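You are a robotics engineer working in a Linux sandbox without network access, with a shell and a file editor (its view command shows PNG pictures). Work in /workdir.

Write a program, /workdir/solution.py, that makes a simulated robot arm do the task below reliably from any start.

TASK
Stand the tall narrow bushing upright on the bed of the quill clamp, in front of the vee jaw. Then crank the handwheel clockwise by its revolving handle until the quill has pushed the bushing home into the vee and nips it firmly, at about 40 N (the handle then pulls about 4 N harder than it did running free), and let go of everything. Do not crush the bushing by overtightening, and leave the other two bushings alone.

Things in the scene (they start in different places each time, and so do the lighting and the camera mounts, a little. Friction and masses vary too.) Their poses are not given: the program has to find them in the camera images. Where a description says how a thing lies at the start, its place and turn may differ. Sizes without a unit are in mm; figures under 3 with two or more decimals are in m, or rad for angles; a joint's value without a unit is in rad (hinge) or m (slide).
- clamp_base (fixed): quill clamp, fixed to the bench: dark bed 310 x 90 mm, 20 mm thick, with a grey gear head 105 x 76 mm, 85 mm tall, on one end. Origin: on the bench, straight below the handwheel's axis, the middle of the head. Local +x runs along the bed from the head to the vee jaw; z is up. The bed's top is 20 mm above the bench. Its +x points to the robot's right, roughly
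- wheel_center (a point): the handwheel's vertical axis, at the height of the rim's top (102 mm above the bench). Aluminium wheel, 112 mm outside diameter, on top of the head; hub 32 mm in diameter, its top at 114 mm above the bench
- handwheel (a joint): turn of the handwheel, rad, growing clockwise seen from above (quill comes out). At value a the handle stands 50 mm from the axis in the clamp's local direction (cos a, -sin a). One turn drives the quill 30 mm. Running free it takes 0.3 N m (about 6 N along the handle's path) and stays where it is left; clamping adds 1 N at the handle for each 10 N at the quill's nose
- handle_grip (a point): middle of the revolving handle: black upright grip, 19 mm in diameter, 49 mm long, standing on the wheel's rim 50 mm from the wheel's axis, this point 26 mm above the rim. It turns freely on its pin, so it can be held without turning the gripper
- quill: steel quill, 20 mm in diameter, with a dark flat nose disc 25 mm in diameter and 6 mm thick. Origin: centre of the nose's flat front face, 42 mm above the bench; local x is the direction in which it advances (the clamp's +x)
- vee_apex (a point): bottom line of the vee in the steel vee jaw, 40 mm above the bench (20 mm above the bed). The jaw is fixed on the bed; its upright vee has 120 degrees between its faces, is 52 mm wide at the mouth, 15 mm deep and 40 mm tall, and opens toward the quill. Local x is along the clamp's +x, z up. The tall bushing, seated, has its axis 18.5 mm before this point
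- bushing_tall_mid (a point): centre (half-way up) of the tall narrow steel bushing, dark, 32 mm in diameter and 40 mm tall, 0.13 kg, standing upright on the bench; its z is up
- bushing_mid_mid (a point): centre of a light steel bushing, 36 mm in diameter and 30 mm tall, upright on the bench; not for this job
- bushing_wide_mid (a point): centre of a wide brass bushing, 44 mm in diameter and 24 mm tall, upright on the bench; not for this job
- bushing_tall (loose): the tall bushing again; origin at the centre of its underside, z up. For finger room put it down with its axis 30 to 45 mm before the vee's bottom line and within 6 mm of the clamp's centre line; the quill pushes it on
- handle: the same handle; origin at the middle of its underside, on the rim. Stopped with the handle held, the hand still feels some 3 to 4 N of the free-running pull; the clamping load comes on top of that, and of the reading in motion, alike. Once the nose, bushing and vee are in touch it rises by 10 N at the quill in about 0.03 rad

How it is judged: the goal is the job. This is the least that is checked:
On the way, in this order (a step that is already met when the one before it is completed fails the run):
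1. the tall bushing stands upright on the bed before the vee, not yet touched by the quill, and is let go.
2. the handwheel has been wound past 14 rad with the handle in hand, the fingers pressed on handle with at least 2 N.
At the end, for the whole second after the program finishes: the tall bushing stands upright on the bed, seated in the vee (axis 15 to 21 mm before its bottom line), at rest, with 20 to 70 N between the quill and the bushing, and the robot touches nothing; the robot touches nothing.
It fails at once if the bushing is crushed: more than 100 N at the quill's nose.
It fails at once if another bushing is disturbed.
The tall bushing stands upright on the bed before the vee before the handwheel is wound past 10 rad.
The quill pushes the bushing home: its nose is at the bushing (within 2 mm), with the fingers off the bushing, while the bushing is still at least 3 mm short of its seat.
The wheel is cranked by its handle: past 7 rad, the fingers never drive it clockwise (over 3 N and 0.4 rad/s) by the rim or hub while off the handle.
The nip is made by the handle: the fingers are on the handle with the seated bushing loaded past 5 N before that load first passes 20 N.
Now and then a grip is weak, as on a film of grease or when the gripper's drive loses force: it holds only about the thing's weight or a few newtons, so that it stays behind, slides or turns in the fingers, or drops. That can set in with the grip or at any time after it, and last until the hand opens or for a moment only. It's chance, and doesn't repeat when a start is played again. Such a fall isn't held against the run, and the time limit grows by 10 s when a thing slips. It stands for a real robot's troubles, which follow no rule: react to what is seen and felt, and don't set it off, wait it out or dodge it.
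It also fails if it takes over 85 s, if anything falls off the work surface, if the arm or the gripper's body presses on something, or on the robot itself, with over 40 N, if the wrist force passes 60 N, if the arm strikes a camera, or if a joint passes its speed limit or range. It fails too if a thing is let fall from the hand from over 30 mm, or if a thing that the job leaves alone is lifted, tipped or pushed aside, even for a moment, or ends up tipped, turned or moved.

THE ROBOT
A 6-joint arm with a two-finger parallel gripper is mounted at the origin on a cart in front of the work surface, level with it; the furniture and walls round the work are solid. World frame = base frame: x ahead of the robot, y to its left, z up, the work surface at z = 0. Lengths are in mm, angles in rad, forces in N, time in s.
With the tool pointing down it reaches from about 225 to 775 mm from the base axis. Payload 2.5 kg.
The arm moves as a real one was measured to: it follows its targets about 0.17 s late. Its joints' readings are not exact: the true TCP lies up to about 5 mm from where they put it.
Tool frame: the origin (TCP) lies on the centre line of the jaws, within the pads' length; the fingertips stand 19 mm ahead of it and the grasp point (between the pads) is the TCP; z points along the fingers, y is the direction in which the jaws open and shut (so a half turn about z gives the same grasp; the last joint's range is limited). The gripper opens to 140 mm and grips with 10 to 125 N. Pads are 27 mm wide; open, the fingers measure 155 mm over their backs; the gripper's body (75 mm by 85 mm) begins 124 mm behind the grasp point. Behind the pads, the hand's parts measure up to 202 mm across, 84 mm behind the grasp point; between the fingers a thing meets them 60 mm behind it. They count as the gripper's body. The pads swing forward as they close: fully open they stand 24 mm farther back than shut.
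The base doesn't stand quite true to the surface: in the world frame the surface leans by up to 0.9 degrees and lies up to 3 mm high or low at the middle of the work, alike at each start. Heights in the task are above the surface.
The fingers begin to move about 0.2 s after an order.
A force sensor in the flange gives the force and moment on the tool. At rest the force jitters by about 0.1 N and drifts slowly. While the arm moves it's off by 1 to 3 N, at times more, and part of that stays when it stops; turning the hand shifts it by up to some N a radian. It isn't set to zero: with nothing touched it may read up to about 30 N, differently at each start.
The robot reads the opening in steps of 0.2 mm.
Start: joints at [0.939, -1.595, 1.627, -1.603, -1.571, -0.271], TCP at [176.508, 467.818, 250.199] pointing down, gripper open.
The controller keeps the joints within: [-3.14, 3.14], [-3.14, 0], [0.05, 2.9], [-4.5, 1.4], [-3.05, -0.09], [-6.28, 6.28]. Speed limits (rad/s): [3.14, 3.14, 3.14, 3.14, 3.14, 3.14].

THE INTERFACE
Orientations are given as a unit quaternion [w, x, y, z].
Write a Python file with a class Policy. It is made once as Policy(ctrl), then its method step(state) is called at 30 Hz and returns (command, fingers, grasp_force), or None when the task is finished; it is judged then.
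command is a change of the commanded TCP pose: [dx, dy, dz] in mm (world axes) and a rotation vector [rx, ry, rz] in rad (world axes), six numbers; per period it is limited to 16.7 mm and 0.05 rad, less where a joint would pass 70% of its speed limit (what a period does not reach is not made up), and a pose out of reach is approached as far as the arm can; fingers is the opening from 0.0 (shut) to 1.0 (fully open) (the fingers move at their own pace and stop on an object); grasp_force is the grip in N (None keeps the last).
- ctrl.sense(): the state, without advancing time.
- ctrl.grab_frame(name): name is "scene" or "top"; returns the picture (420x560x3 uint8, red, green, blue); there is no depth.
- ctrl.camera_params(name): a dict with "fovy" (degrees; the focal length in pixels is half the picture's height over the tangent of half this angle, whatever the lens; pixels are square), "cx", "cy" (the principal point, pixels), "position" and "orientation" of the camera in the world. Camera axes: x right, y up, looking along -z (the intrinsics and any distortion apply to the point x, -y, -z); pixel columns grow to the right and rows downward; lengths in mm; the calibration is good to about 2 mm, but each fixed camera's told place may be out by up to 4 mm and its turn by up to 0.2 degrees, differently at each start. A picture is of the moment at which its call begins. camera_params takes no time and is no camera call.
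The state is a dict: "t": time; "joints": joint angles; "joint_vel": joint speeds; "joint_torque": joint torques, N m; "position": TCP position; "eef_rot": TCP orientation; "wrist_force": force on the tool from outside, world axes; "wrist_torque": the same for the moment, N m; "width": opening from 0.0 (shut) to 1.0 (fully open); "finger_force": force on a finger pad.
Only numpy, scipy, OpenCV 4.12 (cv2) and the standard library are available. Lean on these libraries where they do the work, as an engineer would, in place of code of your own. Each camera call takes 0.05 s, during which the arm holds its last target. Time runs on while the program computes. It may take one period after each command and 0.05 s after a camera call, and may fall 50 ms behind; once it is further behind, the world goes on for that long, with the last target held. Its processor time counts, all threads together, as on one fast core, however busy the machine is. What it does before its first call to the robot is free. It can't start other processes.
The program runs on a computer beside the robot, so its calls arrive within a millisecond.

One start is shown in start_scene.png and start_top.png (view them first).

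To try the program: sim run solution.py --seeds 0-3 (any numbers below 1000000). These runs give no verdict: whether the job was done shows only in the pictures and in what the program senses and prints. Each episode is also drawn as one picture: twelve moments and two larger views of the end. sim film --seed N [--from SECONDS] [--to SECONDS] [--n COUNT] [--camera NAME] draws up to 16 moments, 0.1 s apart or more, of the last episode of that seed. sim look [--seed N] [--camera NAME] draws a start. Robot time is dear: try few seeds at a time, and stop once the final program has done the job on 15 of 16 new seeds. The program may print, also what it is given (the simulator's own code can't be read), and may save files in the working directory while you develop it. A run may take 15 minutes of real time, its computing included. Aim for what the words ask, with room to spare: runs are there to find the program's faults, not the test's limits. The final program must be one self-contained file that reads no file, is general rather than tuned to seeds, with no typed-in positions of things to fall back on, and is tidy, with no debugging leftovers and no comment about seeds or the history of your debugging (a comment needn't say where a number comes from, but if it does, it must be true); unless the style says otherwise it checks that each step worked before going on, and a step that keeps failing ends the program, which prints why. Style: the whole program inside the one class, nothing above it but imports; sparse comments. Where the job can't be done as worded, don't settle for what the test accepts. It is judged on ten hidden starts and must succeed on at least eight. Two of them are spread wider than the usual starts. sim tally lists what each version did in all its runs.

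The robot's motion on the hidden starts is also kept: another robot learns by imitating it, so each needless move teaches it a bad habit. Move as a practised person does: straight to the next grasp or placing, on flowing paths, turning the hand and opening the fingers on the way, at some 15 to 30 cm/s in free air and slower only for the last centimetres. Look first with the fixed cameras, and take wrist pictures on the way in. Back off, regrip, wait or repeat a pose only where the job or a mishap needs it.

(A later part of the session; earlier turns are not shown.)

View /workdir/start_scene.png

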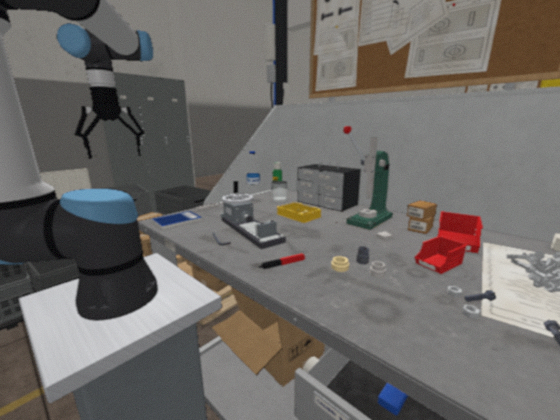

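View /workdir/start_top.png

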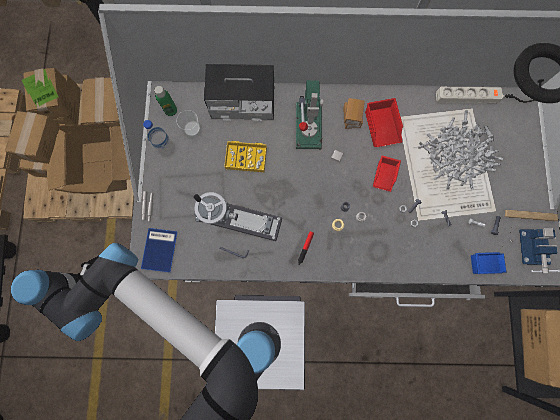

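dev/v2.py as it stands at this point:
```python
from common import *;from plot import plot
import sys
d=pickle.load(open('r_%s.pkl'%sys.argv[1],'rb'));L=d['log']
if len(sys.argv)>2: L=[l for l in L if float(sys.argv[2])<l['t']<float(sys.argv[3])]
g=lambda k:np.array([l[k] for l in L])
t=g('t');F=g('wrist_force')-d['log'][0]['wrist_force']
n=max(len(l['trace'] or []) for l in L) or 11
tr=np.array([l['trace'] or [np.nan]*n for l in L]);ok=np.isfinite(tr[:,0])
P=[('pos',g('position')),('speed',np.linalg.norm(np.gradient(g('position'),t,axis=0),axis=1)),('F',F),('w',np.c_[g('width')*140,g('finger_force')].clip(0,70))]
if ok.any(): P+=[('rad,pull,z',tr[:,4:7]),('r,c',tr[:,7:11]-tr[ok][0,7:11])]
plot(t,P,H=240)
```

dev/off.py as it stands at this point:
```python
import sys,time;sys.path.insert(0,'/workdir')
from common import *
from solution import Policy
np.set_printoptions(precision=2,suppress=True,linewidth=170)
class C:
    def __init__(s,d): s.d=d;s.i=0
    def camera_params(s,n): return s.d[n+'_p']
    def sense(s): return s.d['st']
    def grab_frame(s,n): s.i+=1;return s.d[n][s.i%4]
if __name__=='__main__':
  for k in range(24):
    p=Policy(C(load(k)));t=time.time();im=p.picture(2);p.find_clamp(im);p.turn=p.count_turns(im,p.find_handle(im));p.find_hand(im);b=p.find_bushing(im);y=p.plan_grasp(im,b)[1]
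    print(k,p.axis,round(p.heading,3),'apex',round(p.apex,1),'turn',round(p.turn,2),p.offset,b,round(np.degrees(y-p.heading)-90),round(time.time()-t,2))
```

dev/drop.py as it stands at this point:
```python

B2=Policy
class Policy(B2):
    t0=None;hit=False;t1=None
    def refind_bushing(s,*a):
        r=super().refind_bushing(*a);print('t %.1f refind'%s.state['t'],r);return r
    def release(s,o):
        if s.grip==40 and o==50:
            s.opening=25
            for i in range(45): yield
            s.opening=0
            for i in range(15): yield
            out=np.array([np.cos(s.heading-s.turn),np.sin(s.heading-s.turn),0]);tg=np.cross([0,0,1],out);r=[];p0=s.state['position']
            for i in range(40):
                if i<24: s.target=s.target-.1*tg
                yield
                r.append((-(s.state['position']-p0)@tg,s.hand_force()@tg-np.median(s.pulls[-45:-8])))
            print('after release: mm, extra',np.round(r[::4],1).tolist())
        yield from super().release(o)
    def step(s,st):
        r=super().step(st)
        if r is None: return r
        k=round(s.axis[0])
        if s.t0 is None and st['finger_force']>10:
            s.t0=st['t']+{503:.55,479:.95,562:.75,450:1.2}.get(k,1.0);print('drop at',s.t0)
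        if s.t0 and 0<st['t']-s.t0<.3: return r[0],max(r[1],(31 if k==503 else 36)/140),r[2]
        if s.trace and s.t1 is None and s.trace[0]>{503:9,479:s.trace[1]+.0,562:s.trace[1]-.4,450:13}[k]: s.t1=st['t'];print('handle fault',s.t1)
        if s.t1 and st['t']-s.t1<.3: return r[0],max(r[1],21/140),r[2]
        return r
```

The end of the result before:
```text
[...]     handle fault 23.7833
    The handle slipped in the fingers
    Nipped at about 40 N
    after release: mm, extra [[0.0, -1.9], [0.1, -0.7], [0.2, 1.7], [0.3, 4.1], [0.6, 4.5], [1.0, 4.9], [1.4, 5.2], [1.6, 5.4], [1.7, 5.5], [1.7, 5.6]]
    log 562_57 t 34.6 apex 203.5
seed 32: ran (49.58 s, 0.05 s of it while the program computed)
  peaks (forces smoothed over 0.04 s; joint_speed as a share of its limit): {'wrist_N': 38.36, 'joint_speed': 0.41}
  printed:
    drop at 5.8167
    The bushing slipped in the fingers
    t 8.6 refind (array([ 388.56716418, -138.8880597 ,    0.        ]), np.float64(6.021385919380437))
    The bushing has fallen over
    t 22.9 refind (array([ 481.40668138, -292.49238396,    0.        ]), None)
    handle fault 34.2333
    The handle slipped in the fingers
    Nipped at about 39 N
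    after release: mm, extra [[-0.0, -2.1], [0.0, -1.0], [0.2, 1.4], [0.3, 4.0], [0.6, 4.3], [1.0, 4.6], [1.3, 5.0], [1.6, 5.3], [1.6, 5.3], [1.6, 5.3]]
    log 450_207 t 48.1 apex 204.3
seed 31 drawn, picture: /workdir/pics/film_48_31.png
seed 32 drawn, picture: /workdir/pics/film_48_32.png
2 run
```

```bash
cd /workdir/dev; python3 v2.py 450_207 8 30; cd ..; sim film --seed 32 --from 10 --to 23 --n 16; cat solution.py
```

View /workdir/dev/z.png

```text
picture: /workdir/pics/part_1_32.png
import cv2
import numpy as np
from scipy.interpolate import BSpline
from scipy.ndimage import map_coordinates
from scipy.optimize import least_squares, minimize
from scipy.spatial.transform import Rotation


class Policy:
    """Stands the tall bushing before the vee, then cranks the quill up until it nips it."""

    DT = 1 / 30
    LAG = 0.095                  # first-order part of the arm's lag, s
    LEVER = 0.33                 # force sensor to the pads, m
    FLEX = 12.0                  # stiffness of the closed fingers, N/mm
    CAP, CAP_IN = 375.0, 4.7     # the blue wrist cap's outline: above the TCP and toward the base, mm
    CRANK = 50.0                 # wheel's axis to the handle, mm
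    LEAD = 30 / (2 * np.pi)      # quill travel, mm/rad
    NOSE = 76.5                  # wheel's axis to the quill's nose at zero turn, mm
    JAW = 12.0                   # vee's bottom line to the jaw's bolts, mm
    SEAT = 18.5 + 16.0           # vee's bottom line to the nose, bushing seated, mm
    STANDOFF = 39.0              # vee's bottom line to the bushing when put down, mm
    BED = 20.0                   # height of the bed, mm
    HOLD = 28.0                  # bushing's underside to the TCP, mm
    NIP, RISE = 4.0, 1 / 0.033   # extra pull wanted at the handle, N, and its growth, N/rad
    XS, YS = np.arange(270, 760, 2.0), np.arange(-560, 480, 2.0)    # the part of the bench searched
    TRIES = 5

    def __init__(self, ctrl):
        self.ctrl = ctrl
        self.cam = ctrl.camera_params("top")
        self.cam_rot = Rotation.from_quat(self.cam["orientation"], scalar_first=True).as_matrix()
        self.focal = 210 / np.tan(np.radians(self.cam["fovy"]) / 2)
        self.state = ctrl.sense()
        self.history = [self.state]
        self.target = np.array(self.state["position"], float)
        jaws = Rotation.from_quat(self.state["eef_rot"], scalar_first=True).apply([0, 1, 0])
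        self.yaw, self.tilt = np.arctan2(jaws[1], jaws[0]), 0.0
        self.opening, self.grip = 140.0, 40.0
        self.offset = np.zeros(3)    # where the camera sees the hand, less where the joints put it
        self.pulls = []              # free-running pull at the handle, N
        self.job = self.work()

    def step(self, state):
        self.state = state
        self.history = self.history[-30:] + [state]
        position, attitude = self.target.copy(), self.attitude()
        try:
            next(self.job)
        except StopIteration:
            return None
        except RuntimeError as why:
            print("Giving up:", why)
            return None
        turn = (self.attitude() * attitude.inv()).as_rotvec()
        return np.r_[self.target - position, turn], self.opening / 140, self.grip

    # ---- the job

    def work(self):
        image = self.picture(2)
        self.find_clamp(image)
        self.turn = self.count_turns(image, self.find_handle(image))
        self.find_hand(image)
        yield from self.load_bushing(image)
        yield from self.wind_up()

    def load_bushing(self, image):
        self.home = spot = self.find_bushing(image)
        empty, lying = self.erase(image, spot), None
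        for _ in range(self.TRIES):
            if lying is not None:
                yield from self.stand_up(spot, lying)
            elif (yield from self.pick(*self.plan_grasp(image, spot))) and (yield from self.place()):
                return
            yield from self.stand_aside(self.hand())
            image = self.picture(2)
            spot, lying = self.refind_bushing(image, empty)
            x, y = self.from_clamp(spot)
            if lying is None and 28 < self.apex - x < 48 and abs(y) < 6:
                return
        raise RuntimeError("the bushing keeps slipping from the fingers")

    def pick(self, spot, yaw):
        # Where it has fallen there may be little room, so there the fingers feel their way down.
        strayed = np.linalg.norm(spot - self.home) > 15
        here = self.hand()
        way = [np.r_[spot[:2], 135], spot + [0, 0, self.HOLD + 38 * strayed]]
        if np.linalg.norm((spot - here)[:2]) > 400:
            way.insert(0, np.r_[0.3 * here[:2] + 0.7 * spot[:2], here[2]])
        self.opening, self.grip = 44.0 if strayed else 58.0, 25.0
        if not (yield from self.travel(way, yaw, sight=75, end_speed=20 * strayed)):
            return False
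        if strayed:
            yield from self.feel_down(spot[2] + self.HOLD, 20)
        yield from self.settle(1.5)
        return (yield from self.close(22, 36))

    def place(self):
        """Carries the bushing to the bed and lets go; true if nothing felt amiss on the way."""
        width = self.width()
        firm = lambda: abs(self.width() - width) < 1.5 and self.state["finger_force"] > self.grip / 2
        goal = self.on_clamp([self.apex - self.STANDOFF, 0, self.BED + self.HOLD])

        def carry(room, check):
            here = self.hand()
            way = [np.r_[here[:2], 110 + room], np.r_[(here + goal)[:2] / 2, 110 + room],
                   np.r_[goal[:2], 125 + room], goal + [0, 0, room]]
            return self.travel(way, self.heading + np.pi / 2, sight=50, end_speed=12, check=check)

        sure = yield from carry(5, firm)
        if not sure:
            print("The bushing slipped in the fingers")
            yield from self.settle(2)
            if not self.holding():
                return False
            if not (yield from carry(30, self.holding)) and not self.holding():
                return False
        sure = sure and firm()
        yield from self.put_down(goal[2])
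        return sure and abs(self.target[2] - goal[2]) < 3.5

    def put_down(self, height):
        yield from self.feel_down(height - 7, 12)
        yield from self.release(50)

    def stand_up(self, spot, lying):
        """Takes a fallen bushing back to its free place, grips it there aslant and turns it upright."""
        print("The bushing has fallen over")
        if not (yield from self.pick(spot, lying + np.pi / 2)):
            return
        # Laid across the arm's reach, so that the wrist leans sideways and not toward the base.
        across = np.arctan2(self.home[1], self.home[0]) + np.pi / 2
        swing = self.wrap(2 * (across - lying)) / 2
        along = np.array([np.cos(lying + swing), np.sin(lying + swing), 0])
        lean = np.pi / 4 * np.sign(np.sin(self.yaw - lying))
        goal = self.home + [0, 0, self.HOLD]
        way = [np.r_[spot[:2], 125], np.r_[self.home[:2], 125], goal + [0, 0, 5]]
        if not (yield from self.travel(way, self.yaw + swing, end_speed=12, check=self.holding)):
            return
        yield from self.put_down(goal[2])
        if not (yield from self.travel([goal + 8 * along + [0, 0, 1]], tilt=lean)):
            return
        yield from self.settle(0.5)
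        if (yield from self.close(22, 36)):
            if (yield from self.travel([goal + [0, 0, 80], goal + [0, 0, 7]], tilt=-lean, end_speed=12, check=self.holding)):
                yield from self.put_down(goal[2])

    def wind_up(self):
        for _ in range(self.TRIES):
            if (yield from self.take_handle()) and (yield from self.crank()):
                yield from self.release(50)
                yield from self.travel([self.hand() + [0, 0, 60]])
                yield from self.settle(2)
                return
            yield from self.stand_aside(self.on_clamp([0, 0, 0]))
            self.turn += self.wrap(self.find_handle(self.picture(2)) - self.turn)
        raise RuntimeError("the handle keeps slipping from the fingers")

    def take_handle(self):
        goal = self.on_clamp([self.CRANK * np.cos(self.turn), -self.CRANK * np.sin(self.turn), 135])
        here = self.hand()
        way = [np.r_[here[:2], 190], np.r_[goal[:2], 200], goal]
        self.opening, self.grip = 50.0, 40.0
        if not (yield from self.travel(way, self.heading + np.pi / 2)):
            return False
        yield from self.settle(1.0)
        self.zero = self.recent("wrist_force", 4), self.recent("wrist_torque", 4)
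        return (yield from self.close(13, 23))

    def crank(self):
        """Turns the wheel up to the nip, feeling out its axis on the way; false if the handle slips."""
        outward = lambda turn: np.array([np.cos(self.heading - turn), np.sin(self.heading - turn), 0])
        seat = (self.apex - self.SEAT - self.NOSE) / self.LEAD
        centre, doubt = self.target - self.CRANK * outward(self.turn), np.diag([16.0, 16.0, 0.0])
        leads, speed, width, creep = [self.turn] * 10, 0.0, self.width(), 0.3
        while True:
            force = self.hand_force()
            arm = self.state["position"] + force / self.FLEX - centre
            self.turn += self.wrap(self.heading - np.arctan2(arm[1], arm[0]) - self.turn)
            out = outward(self.turn)
            radial, pull = force @ out, force @ np.cross([0, 0, 1], out)
            if self.width() < width - 3 or self.state["finger_force"] < self.grip / 4 or abs(radial) > 35:
                print("The handle slipped in the fingers")
                return False

            # Kalman update of the axis from the handle's known radius; the height just yields.
            gain = doubt @ out / (out @ doubt @ out + 0.5)
            centre += gain * (arm @ out - self.CRANK) + [0, 0, 0.1 * force[2] * self.DT]
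            doubt += np.diag([0.004, 0.004, 0]) - np.outer(gain, out @ doubt)

            extra = pull - np.median(self.pulls[-45:-8]) if len(self.pulls) > 30 else 0.0
            if leads[-1] - leads[0] > 0.3 and (self.turn < seat - 1 or abs(extra) < 0.6):
                self.pulls.append(pull)
            self.trace = self.turn, seat, leads[-1], speed, radial, pull, force[2], 50, *centre
            if leads[-1] == leads[-10] and extra > self.NIP - 0.5:
                break
            if self.turn > seat + 1:
                raise RuntimeError("the quill met no bushing in the vee")

            # The arm runs some six periods behind, so that much pull is still to come after a stop.
            coming = self.RISE * (leads[-1] - leads[-7])
            if extra > (1 if speed <= creep else 2.5) and extra + coming > self.NIP - 0.5 * (speed == 0):
                speed = 0.0
            else:
                wanted = min(creep + np.sqrt(5 * max(seat - 0.55 - leads[-1], 0)), 2.4)
                wanted = max(creep, wanted * min(1.6 - abs(radial) / 15, 1))
                speed += np.clip(wanted - speed, -4 * self.DT, 2 * self.DT)
            leads.append(leads[-1] + speed * self.DT)
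            self.target = centre + self.CRANK * np.hypot(1, speed * self.LAG) * outward(leads[-1])
            yield
        if self.turn < seat - 0.7:
            raise RuntimeError("the quill jammed short of the bushing's seat")
        print(f"Nipped at about {10 * extra:.0f} N")
        return True

    def stand_aside(self, spot):
        """Lets go and swings the arm to the right, out of the camera's view of the spot."""
        yield from self.release(58)
        here = self.hand()
        reach = np.linalg.norm(spot[:2])
        bearing = max(np.arctan2(spot[1], spot[0]) - 240 / reach, -1.1)
        way = [np.r_[here[:2], 215], [reach * np.cos(bearing), reach * np.sin(bearing), 200]]
        yield from self.travel(way, tilt=0.0)
        yield from self.settle(3)

    # ---- moving and feeling

    def travel(self, way, yaw=None, tilt=None, sight=None, end_speed=0.0, check=None):
        """Flows along a spline in the camera's frame, sighting the hand `sight` mm before the end."""
        shift = self.offset.copy()
        points = np.vstack([self.target + shift, *way])
        k = min(2, len(points) - 1)
        knots = np.r_[[0] * k, np.linspace(0, 1, len(points) - k + 1), [1] * k]
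        path = BSpline(knots, points, k)(np.linspace(0, 1, 300))
        steps = np.linalg.norm(np.diff(path, axis=0), axis=1) + 1e-9
        arc = np.r_[0, np.cumsum(steps)]
        bend = np.linalg.norm(np.gradient(np.gradient(path, arc, axis=0), arc, axis=0), axis=1)
        left = arc[-1] - arc
        speed = np.minimum(np.sqrt(900 / (bend + 1e-6)).clip(60, 280), 45 + 3 * left)
        speed[0], speed[-1] = 0, end_speed
        for i in range(1, len(arc)):
            speed[i] = min(speed[i], np.sqrt(speed[i - 1] ** 2 + 2 * 600 * steps[i - 1]))
        for i in range(len(arc) - 2, -1, -1):
            speed[i] = min(speed[i], np.sqrt(speed[i + 1] ** 2 + 2 * 450 * steps[i]))
        times = np.r_[0, np.cumsum(2 * steps / (speed[1:] + speed[:-1]))]
        angles = np.array([self.yaw, self.tilt])
        swing = np.array([0 if yaw is None else self.wrap(2 * (yaw - self.yaw)) / 2,
                          0 if tilt is None else tilt - self.tilt])
        swing_time = max(0.75 * times[-1], 1.3 * np.linalg.norm(swing))
        times *= swing_time / (0.75 * times[-1])
        for tick, t in enumerate(np.arange(self.DT, times[-1] + self.DT, self.DT)):
            if check and not check():
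                return False
            if tick > 12 and np.linalg.norm(self.state["wrist_force"] - self.history[-7]["wrist_force"]) > 15:
                print("The hand bumped into something")
                self.target = np.array(self.history[-3]["position"])
                yield
                return False
            if sight and np.interp(t, times, left) < sight:
                sight = None
                self.find_hand(self.picture())
            shift += np.clip(0.3 * (self.offset - shift), -0.8, 0.8)
            self.target = np.array([np.interp(t, times, axis) for axis in path.T]) - shift
            u = min(t / swing_time, 1)
            self.yaw, self.tilt = angles + swing * u * u * (3 - 2 * u)
            yield
        return True

    def feel_down(self, lowest, speed):
        free = self.recent("wrist_force", 6)[2]
        while self.target[2] > lowest:
            if self.state["wrist_force"][2] - free > 3.5:
                self.target[2] = self.state["position"][2]
                return
            self.target[2] -= speed * self.DT
            yield

    def settle(self, within):
        for _ in range(20):
            if np.linalg.norm(self.state["position"] - self.target) < within:
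                return
            yield

    def close(self, least, most):
        self.opening = 0.0
        for tick in range(40):
            yield
            if tick > 8 and abs(self.state["width"] - self.history[-3]["width"]) < 0.003:
                break
        if not least < self.width() < most:
            print(f"The fingers closed to {self.width():.1f} mm: no hold")
        return least < self.width() < most

    def release(self, opening):
        self.opening = opening
        for _ in range(30):
            if self.width() > opening - 10:
                return
            yield
        raise RuntimeError("the fingers do not open")

    def attitude(self):
        """The hand's turn: the jaws open along the bearing `yaw`, and it leans about them by `tilt`."""
        return Rotation.from_euler("ZX", [self.yaw, self.tilt])

    def hand(self):
        return self.target + self.offset

    def width(self):
        return 140 * self.state["width"]

    def holding(self):
        return self.width() > 16

    def recent(self, key, count):
        return np.mean([state[key] for state in self.history[-count:]], axis=0)

    def hand_force(self):
        """Force on the pads; sideways it comes from the moment, which is less noisy than the force."""
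        moment = (self.state["wrist_torque"] - self.zero[1]) / self.LEVER
        return np.array([-moment[1], moment[0], self.state["wrist_force"][2] - self.zero[0][2]])

    # ---- seeing

    def picture(self, count=1):
        self.seen_at = np.array(self.ctrl.sense()["position"])
        return np.mean([self.ctrl.grab_frame("top") for _ in range(count)], axis=0, dtype=np.float32)

    def project(self, points):
        seen = (np.asarray(points, float) - self.cam["position"]) @ self.cam_rot
        return (self.cam["cx"] - self.focal * seen[..., 0] / seen[..., 2],
                self.cam["cy"] + self.focal * seen[..., 1] / seen[..., 2])

    def sample(self, plane, points):
        u, v = self.project(points)
        return map_coordinates(plane, [v, u], order=3, prefilter=False, mode="nearest")

    def plan_view(self, image, z, xs, ys):
        """The picture resampled on the level at height z; rows run along xs, columns along ys."""
        u, v = self.project(np.stack(np.broadcast_arrays(xs[:, None], ys, z), -1))
        return cv2.remap(image, u.astype(np.float32), v.astype(np.float32), cv2.INTER_CUBIC)

    def find_ring(self, grey, z, inner, outer, sign):
        """Where on the bench a light (+1) or dark (-1) ring matches best, and how well."""
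        n = int(outer + 12) // 2
        radius = 2 * np.hypot(*np.mgrid[-n:n + 1, -n:n + 1])
        ring = sign * ((radius > inner) & (radius < outer)).astype(np.float32)
        view = self.plan_view(grey, z, self.XS, self.YS)
        likeness = cv2.matchTemplate(view, ring, cv2.TM_CCOEFF_NORMED).clip(0)
        score = likeness ** 3 * cv2.matchTemplate(view, ring, cv2.TM_CCOEFF)
        i, j = np.unravel_index(score.argmax(), score.shape)
        return np.array([self.XS[i + n], self.YS[j + n]]), likeness[i, j]

    def on_clamp(self, points, pose=None):
        x, y, heading = (*self.axis, self.heading) if pose is None else pose
        c, s = np.cos(heading), np.sin(heading)
        return np.asarray(points, float) @ [[c, s, 0], [-s, c, 0], [0, 0, 1]] + [x, y, 0]

    def from_clamp(self, point):
        return Rotation.from_euler("z", -self.heading).apply(point - self.on_clamp([0, 0, 0]))[:2]

    def find_clamp(self, image):
        grey = image.mean(2)
        axis, match = self.find_ring(grey, 100, 44, 56, 1)
        # Edges of the wheel's rim and of the bed's light plate, with normals toward their light side.
        rays = self.circle(60)
        edges = [(56 * rays + [0, 0, 99], -rays), (44 * rays + [0, 0, 99], rays)]
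        for side in (1, -1):
            edges.append((np.linspace([76, 31 * side, 20], [170, 31 * side, 20], 32), [0, -side, 0]))
            edges.append((np.linspace([70, 18 * side, 20], [70, 28 * side, 20], 6), [1, 0, 0]))
        light, dark = (np.vstack([p + s * np.array(n) for p, n in edges]) for s in (2, -2))
        contrast = lambda pose: np.mean(self.sample(grey, self.on_clamp(light, pose))
                                        - self.sample(grey, self.on_clamp(dark, pose)))
        heading = max(np.radians(np.arange(-150, -30, 0.5)), key=lambda h: contrast((*axis, h)))
        pose = self.climb(contrast, [*axis, heading], [1, 1, 0.01])
        if match < 0.35 or contrast(pose) < 0.1 * np.median(grey):
            raise RuntimeError("the clamp is not to be seen")
        self.axis, self.heading = pose[:2], pose[2]
        # The jaw's place along the bed shows in its two bolts, darker than the block round them.
        xs = np.arange(185, 236, 0.1)
        along = xs[:, None, None] * [1, 0, 0]
        shade = lambda y, r: self.sample(grey, self.on_clamp(along + [0, y, 60] + r * self.circle(12))).mean(1)
        bolts = np.mean([shade(y, r) for y in (18, -18) for r in (1.5, 3)], 0)
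        block = np.mean([shade(y, 2) for y in (-7, 0, 7)], 0)
        near = abs(xs - xs[np.argmin(bolts / block)]) < 3
        around = np.mean([shade(y, 6.5) for y in (18, -18)], 0)
        self.apex = xs[near][np.argmin((bolts - 0.5 * around)[near])] - self.JAW

    def find_handle(self, image):
        grey = image.mean(2)
        turns = np.radians(np.arange(0, 360, 0.5))

        def shade(radius, ahead, z):
            at = np.c_[radius * np.cos(turns + ahead), -radius * np.sin(turns + ahead), np.full_like(turns, z)]
            return self.sample(grey, self.on_clamp(at))
        handle = np.mean([shade(self.CRANK + r, a, z) for z in (115, 130, 145)
                          for r, a in ((0, 0), (0, 0.13), (0, -0.13), (6, 0), (-6, 0))], 0)
        spokes = np.mean([shade(r, a, 100) for r in (22, 27, 32, 37) for a in (2.094, -2.094)], 0)
        if handle.min() > 0.5 * np.median(handle):
            raise RuntimeError("the handle is not to be seen")
        near = abs(self.wrap(turns - turns[handle.argmin()])) < 0.15
        return turns[near][np.argmin((handle - spokes)[near])]

    def count_turns(self, image, turn):
        """Adds the whole turns that put the dark nose disc where it is seen."""
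        grey = image.mean(2)
        turns = turn + 2 * np.pi * np.arange(-1, 4)
        turns = turns[(turns > -1) & (self.NOSE + self.LEAD * turns < self.apex - self.SEAT + 3)]
        across = np.array([[0, y, 52] for y in (-6, -3, 0, 3, 6)])
        at = lambda x: self.sample(grey, self.on_clamp(across + [x, 0, 0])).mean()
        return max(turns, key=lambda a: at(self.NOSE + self.LEAD * a - 12) - at(self.NOSE + self.LEAD * a - 3))

    def find_bushing(self, image):
        spot, match = self.find_ring(image.mean(2), 20, 8, 17, -1)
        if match < 0.65:
            raise RuntimeError("the tall bushing is not to be seen")
        return self.fit_upright(image.mean(2), np.r_[spot, 0])

    def fit_upright(self, grey, spot):
        """Refines a standing bushing's place on its outline: the foot's near half, the top's far half."""
        rays = self.circle(36)
        far = rays @ (spot - self.cam["position"]) > 0
        rim = np.where(far[:, None], 13.5 * rays + [0, 0, 40], 16 * rays) + [0, 0, spot[2]]
        contrast = lambda p: np.mean(self.sample(grey, rim + 2 * rays + [*p, 0])
                                     - self.sample(grey, rim - 2 * rays + [*p, 0]))
        return np.r_[self.climb(contrast, spot[:2], [1, 1]), spot[2]]

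    def erase(self, image, spot):
        mask = np.zeros(image.shape[:2], np.uint8)
        cv2.circle(mask, np.round(self.project(spot + [0, 0, 20])).astype(int).tolist(), 8, 1, -1)
        return cv2.inpaint(image.astype(np.uint8), mask, 3, cv2.INPAINT_TELEA).astype(np.float32)

    def refind_bushing(self, image, empty):
        """The bushing's place, from what has darkened, and its bearing from foot to top if it lies."""
        darkened = 1 - (image.mean(2) + 10) / (empty.mean(2) + 10)
        view = self.plan_view(darkened, 20, self.XS, self.YS)
        changed = cv2.morphologyEx(np.uint8(abs(view) > 0.15), cv2.MORPH_CLOSE, np.ones((3, 3)))
        _, labels, stats, centres = cv2.connectedComponentsWithStats(changed)
        weight = np.bincount(labels.ravel(), view.ravel()) * (stats[:, cv2.CC_STAT_AREA] < 600)
        if weight.max() < 25:
            raise RuntimeError("the dropped bushing is not to be seen")
        spot = np.r_[[self.XS[0], self.YS[0]] + 2 * centres[weight.argmax(), ::-1], 0]
        x, y = self.from_clamp(spot)
        spot[2] = self.BED if 60 < x < 250 and abs(y) < 45 else 0

        span = np.arange(-40, 41.0)
        view = self.plan_view(darkened, spot[2] + 18, spot[0] + span, spot[1] + span)
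        x, y = np.mgrid[-28:29, -28:29]
        shapes = {None: abs(np.hypot(x, y) - 12.5) < 4.5}
        for bearing in np.radians(np.arange(0, 360, 5)):
            along, across = x * np.cos(bearing) + y * np.sin(bearing), y * np.cos(bearing) - x * np.sin(bearing)
            shapes[bearing] = (abs(along) < 21) & (abs(across) < np.where(along < 4, 16, 13.5))
        fits = {key: cv2.minMaxLoc(cv2.matchTemplate(view, cv2.blur(np.float32(shape), (3, 3)), cv2.TM_CCOEFF_NORMED))
                for key, shape in shapes.items()}
        lying = max(fits, key=lambda key: fits[key][1])
        if fits[lying][1] < 0.6:
            raise RuntimeError("the dropped bushing neither stands nor lies clear")
        spot[:2] += np.array(fits[lying][3][::-1]) - 12
        return (self.fit_upright(image.mean(2), spot) if lying is None else spot), lying

    def find_hand(self, image):
        """Updates the offset between camera and arm from the outline of the blue wrist cap."""
        blue = image[..., 2] - image[..., 0]
        rays, radii = self.circle(60), np.arange(15, 60, 0.25)
        guess = self.seen_at + self.offset + [0, 0, self.CAP]
        points = guess + rays[:, None] * radii[:, None]
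        shade = self.sample(blue, points)
        level = np.median(shade[:, :20])
        edge = points[np.arange(len(rays)), (shade < level / 2).argmax(1), :2]
        fit = least_squares(lambda c: np.linalg.norm(edge - c[:2], axis=1) - c[2], [*guess[:2], 37],
                            loss="soft_l1", f_scale=0.5)
        if level > 20 and abs(fit.x[2] - 36.5) < 2.5:
            at = self.seen_at[:2]
            # Part of what is seen this high up is only the tool's tilt.
            self.offset = 0.75 * np.r_[fit.x[:2] + self.CAP_IN * at / np.linalg.norm(at) - at, 0]

    def plan_grasp(self, image, spot):
        """Where and at what bearing to grip: the fingers clear of neighbours, with the least turning."""
        square = self.heading + np.pi / 2
        if spot[2] == self.BED:
            x, y = self.from_clamp(spot)
            return self.on_clamp([min(x, self.apex - 33) if x < self.apex else x, y, self.BED]), square
        span = np.arange(-70, 71, 2.0)
        view = self.plan_view(image, 15, spot[0] + span, spot[1] + span)
        bench = np.median(view, axis=(0, 1))
        clutter = np.clip(abs(view / bench - 1).max(2) / 0.15 - 1, 0, 1)
        x, y = np.meshgrid(span, span, indexing="ij")
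        clutter[np.hypot(x, y) < 25] = 0

        def cost(swing):
            c, s = np.cos(square + swing), np.sin(square + swing)
            gap = np.hypot((abs(x * c + y * s) - 42).clip(0), (abs(y * c - x * s) - 14).clip(0))
            return np.sum(clutter * (1 - gap / 16).clip(0) ** 2) + 2 * abs(swing)
        return spot, square + min(np.radians(np.arange(-90, 91, 5)), key=cost)

    @staticmethod
    def climb(score, start, steps):
        simplex = np.vstack([np.zeros(len(steps)), np.eye(len(steps))])
        best = minimize(lambda d: -score(start + d * steps), simplex[0], method="Nelder-Mead",
                        options={"initial_simplex": simplex, "xatol": 0.03, "fatol": 0.05})
        return start + best.x * steps

    @staticmethod
    def circle(count):
        angles = np.linspace(0, 2 * np.pi, count, endpoint=False)
        return np.c_[np.cos(angles), np.sin(angles), np.zeros(count)]

    @staticmethod
    def wrap(angle):
        return (angle + np.pi) % (2 * np.pi) - np.pi
```

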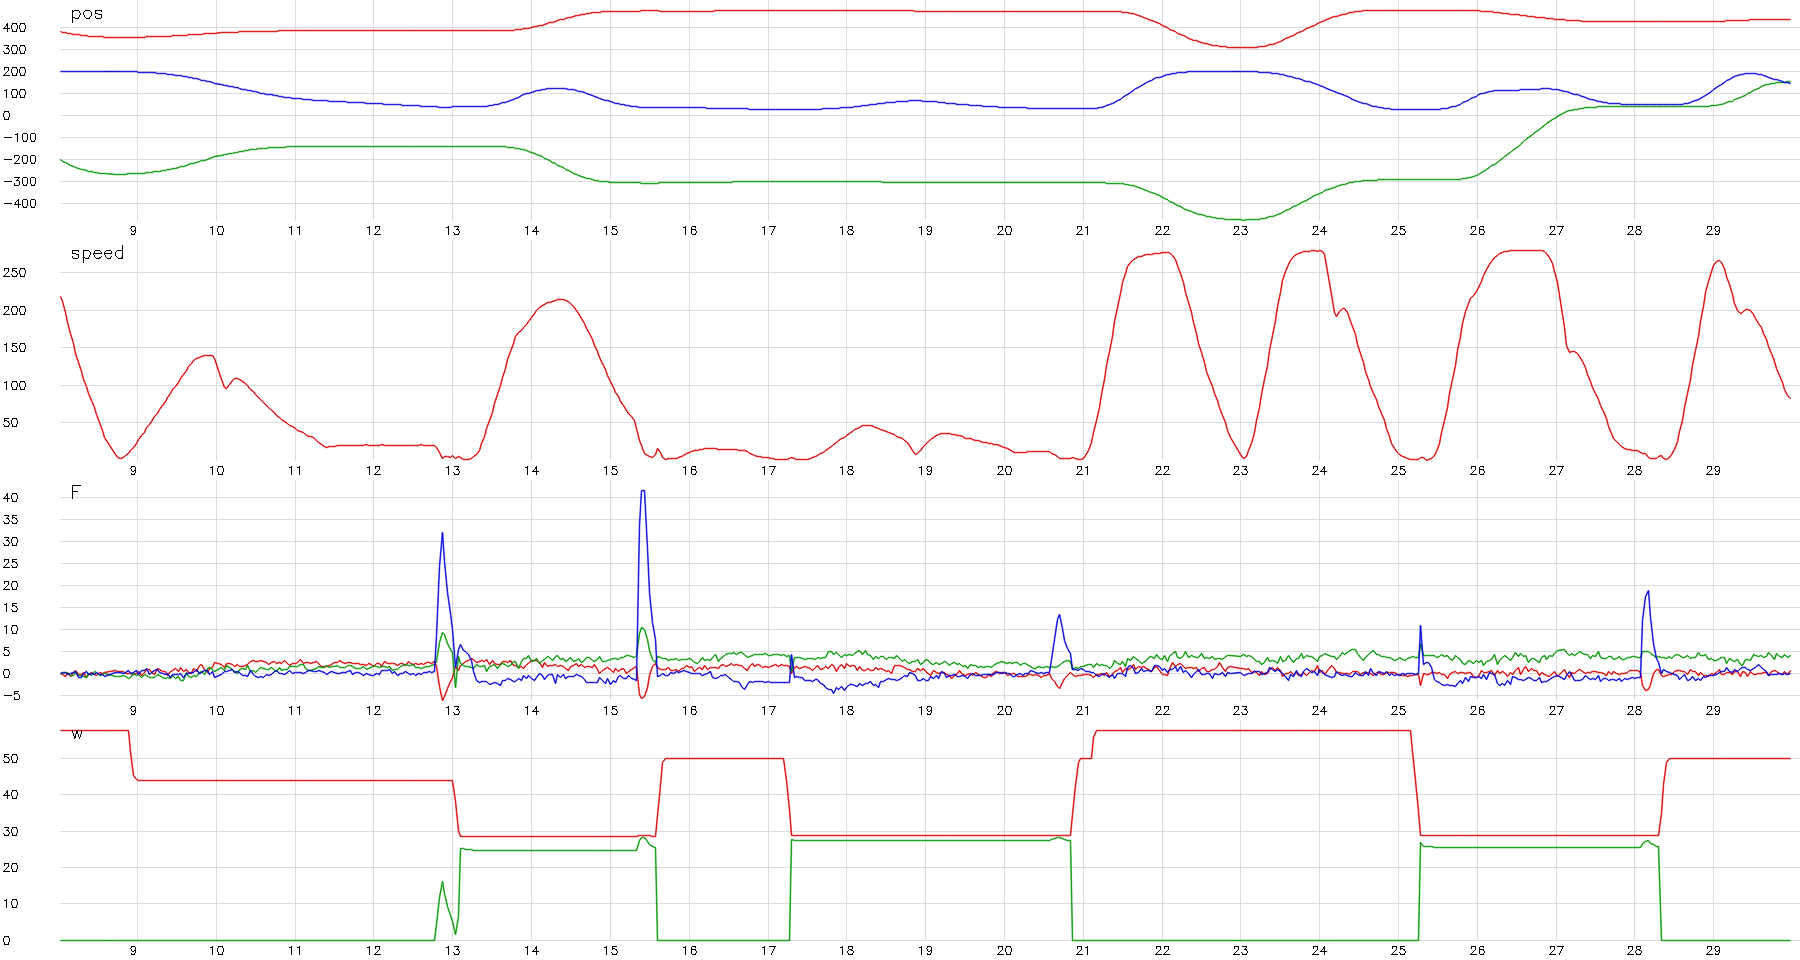

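```bash
cd /workdir; python3 - <<'E'
s=open('solution.py').read()
def rep(a,b):
    global s
    assert s.count(a)==1,a
    s=s.replace(a,b)
def between(a,b,new):
    global s
    i=s.index(a);j=s.index(b,i);s=s[:i]+new+s[j:]
rep('''        yield from self.settle(1.5)
        return (yield from self.close(22, 36))
''','''        self.hold = self.target[2] - spot[2]
        yield from self.settle(1.5)
        return (yield from self.close(22, 36))
''')
between("    def place(self)","    def put_down",'''    def place(self):
        """Carries the bushing to the bed and lets go; true if nothing felt amiss on the way."""
        start, width = self.hand(), self.width()
        goal = self.on_clamp([self.apex - self.STANDOFF, 0, self.BED + self.hold])
        firm = lambda: abs(self.width() - width) < 1.5 and self.state["finger_force"] > self.grip / 2

        def carry(room, check):
            here = self.hand()
            way = [np.r_[here[:2], 110 + room], np.r_[(here + goal)[:2] / 2, 110 + room],
                   np.r_[goal[:2], 125 + room], goal + [0, 0, room]]
            return self.travel(way, self.heading + np.pi / 2, sight=50, end_speed=12, check=check)

        if (yield from carry(5, firm)):
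            yield from self.put_down(goal[2])
            return abs(self.target[2] - goal[2]) < 3.5
        print("The bushing slipped in the fingers")
        yield from self.settle(2)
        below = [end for end in (start, goal) if np.linalg.norm((self.hand() - end)[:2]) < 5]
        if self.holding() and not below:
            yield from carry(30, self.holding)
        if self.holding():
            yield from self.put_down((below[0] if below else goal)[2])
        return False

''')
between("        goal = self.home + [0, 0, self.HOLD]","    def wind_up",'''        way = [np.r_[spot[:2], 125], np.r_[self.home[:2], 125], self.home + [0, 0, self.hold + 5]]
        if not (yield from self.travel(way, self.yaw + swing, end_speed=12, check=self.holding)):
            return
        yield from self.put_down(self.hold)
        goal = self.home + [0, 0, self.HOLD]
        if not (yield from self.travel([goal + 8 * along + [0, 0, 1]], tilt=lean)):
            return
        yield from self.settle(0.5)
        if not (yield from self.close(22, 36)):
            return
        way = [goal + [0, 0, 80], goal + [0, 0, 7]]
        if (yield from self.travel(way, tilt=-lean, end_speed=12, check=self.holding)):
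            yield from self.put_down(self.HOLD)

''')
between('''            if self.width() < width - 3 or''',"            if leads[-1] == leads[-10]",'''            extra = pull - np.median(self.pulls[-45:-8]) if len(self.pulls) > 30 else 0.0
            running = leads[-1] - leads[0] > 0.3
            loose = self.width() < width - 3 or self.state["finger_force"] < self.grip / 4
            if loose or abs(radial) > (24 if running else 38) or running and extra < -2.5:
                print("The handle slipped in the fingers")
                return False
            if running and (self.turn < seat - 1 or abs(extra) < 0.6):
                self.pulls.append(pull)

            # Kalman update of the axis from the handle's known radius; the height just yields.
            gain = doubt @ out / (out @ doubt @ out + 0.5)
            centre += gain * (arm @ out - self.CRANK) + [0, 0, 0.1 * force[2] * self.DT]
            doubt += np.diag([0.01, 0.01, 0]) - np.outer(gain, out @ doubt)

''')
rep('''            raise RuntimeError("the quill jammed short of the bushing's seat")
''','''            print("The wheel stuck short of the bushing's seat")
            return False
''')
rep('"the handle keeps slipping from the fingers"','"the wheel could not be wound up to the nip"')
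rep('"the bushing keeps slipping from the fingers"','"the bushing could not be stood before the vee"')
between("    def close(self","    def release",'''    def close(self, least, most):
        """Grips a thing between `least` and `most` mm wide, and grips afresh if the grip feels weak."""
        opening = self.opening
        for _ in range(3):
            self.opening = 0.0
            for tick in range(40):
                yield
                if tick > 8 and abs(self.state["width"] - self.history[-3]["width"]) < 0.003:
                    break
            if not least < self.width() < most:
                print(f"The fingers closed to {self.width():.1f} mm: no hold")
                return False
            if self.state["finger_force"] > self.grip / 2:
                return True
            print("The grip is weak")
            yield from self.release(opening)
        return False

''')
rep("        if match < 0.65:","        if match < 0.55:")
open('solution.py','w').write(s)
E
cd dev; cat > go.sh <<'E'
cd /workdir; sed 's/^            # Kalman update.*/            self.trace = self.turn, seat, leads[-1], speed, radial, pull, force[2], 50, *centre/' solution.py | cat - dev/wrap_tail.py $2 > dev/w.py; sim run dev/w.py --seeds $1
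E
cat > grease.py <<'E'

B2=Policy
class Policy(B2):
    t1=None
    def step(s,st):
        k=round(getattr(s,'axis',[0])[0]);T={562:.1,450:.13}.get(k,.1)
        if s.t1 and st['t']-s.t1<T+.4 and s.opening==0: st=dict(st,width=s.w,finger_force=40.)
        r=super().step(st)
        if r is None: return r
        if s.trace and s.t1 is None and s.trace[0]>{562:10.4,450:13.2}[k]: s.t1=st['t'];s.w=st['width'];print('handle fault',s.t1)
        if s.t1 and st['t']-s.t1<T: return r[0],max(r[1],19.5/140),r[2]
        return r
E
sh go.sh 31,32 dev/grease.py | grep -v offset
python3 -c "
from off import *
for k in range(24):
    p=Policy(C(load(k)));g=p.picture(2).mean(2);n=14;radius=2*np.hypot(*np.mgrid[-n:n+1,-n:n+1]);ring=-((radius>8)&(radius<17)).astype(np.float32);v=p.plan_view(g,20,p.XS,p.YS)
    sc=cv2.matchTemplate(v,ring,cv2.TM_CCOEFF_NORMED).clip(0)**3*cv2.matchTemplate(v,ring,cv2.TM_CCOEFF);i,j=np.unravel_index(sc.argmax(),sc.shape);m=sc.max();sc[i-12:i+12,j-12:j+12]=0;i,j=np.unravel_index(sc.argmax(),sc.shape);print(round(m/sc.max(),1),p.XS[i+n],p.YS[j+n],end=' | ')
"
```

```text
seed 31: ran (25.8 s)
  peaks (forces smoothed over 0.04 s; joint_speed as a share of its limit): {'wrist_N': 21.93, 'joint_speed': 0.31}
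  printed:
    handle fault 12.0
    The handle slipped in the fingers
    Nipped at about 38 N
    log 562_57 t 24.4 apex 203.5
seed 32: ran (26.73 s)
  peaks (forces smoothed over 0.04 s; joint_speed as a share of its limit): {'wrist_N': 15.5, 'joint_speed': 0.28}
  printed:
    handle fault 13.7
    The handle slipped in the fingers
    Nipped at about 41 N
    log 450_207 t 25.3 apex 204.3
seed 31 drawn, picture: /workdir/pics/film_50_31.png
seed 32 drawn, picture: /workdir/pics/film_50_32.png
2 run
8.1 454.0 110.0 | 6.5 500.0 50.0 | 7.2 458.0 74.0 | 6.1 498.0 38.0 | 10.9 728.0 -132.0 | 7.1 480.0 -22.0 | 5.4 504.0 184.0 | 8.2 550.0 124.0 | 7.2 538.0 206.0 | 6.0 540.0 90.0 | 10.5 518.0 58.0 | 7.7 510.0 136.0 | 9.3 590.0 154.0 | 9.9 554.0 194.0 | 9.2 430.0 -16.0 | 4.9 524.0 218.0 | 6.6 580.0 146.0 | 4.9 588.0 -66.0 | 4.1 498.0 182.0 | 4.7 514.0 204.0 | 5.4 582.0 124.0 | 5.4 556.0 88.0 | 5.0 536.0 76.0 | 4.9 526.0 60.0 |
```

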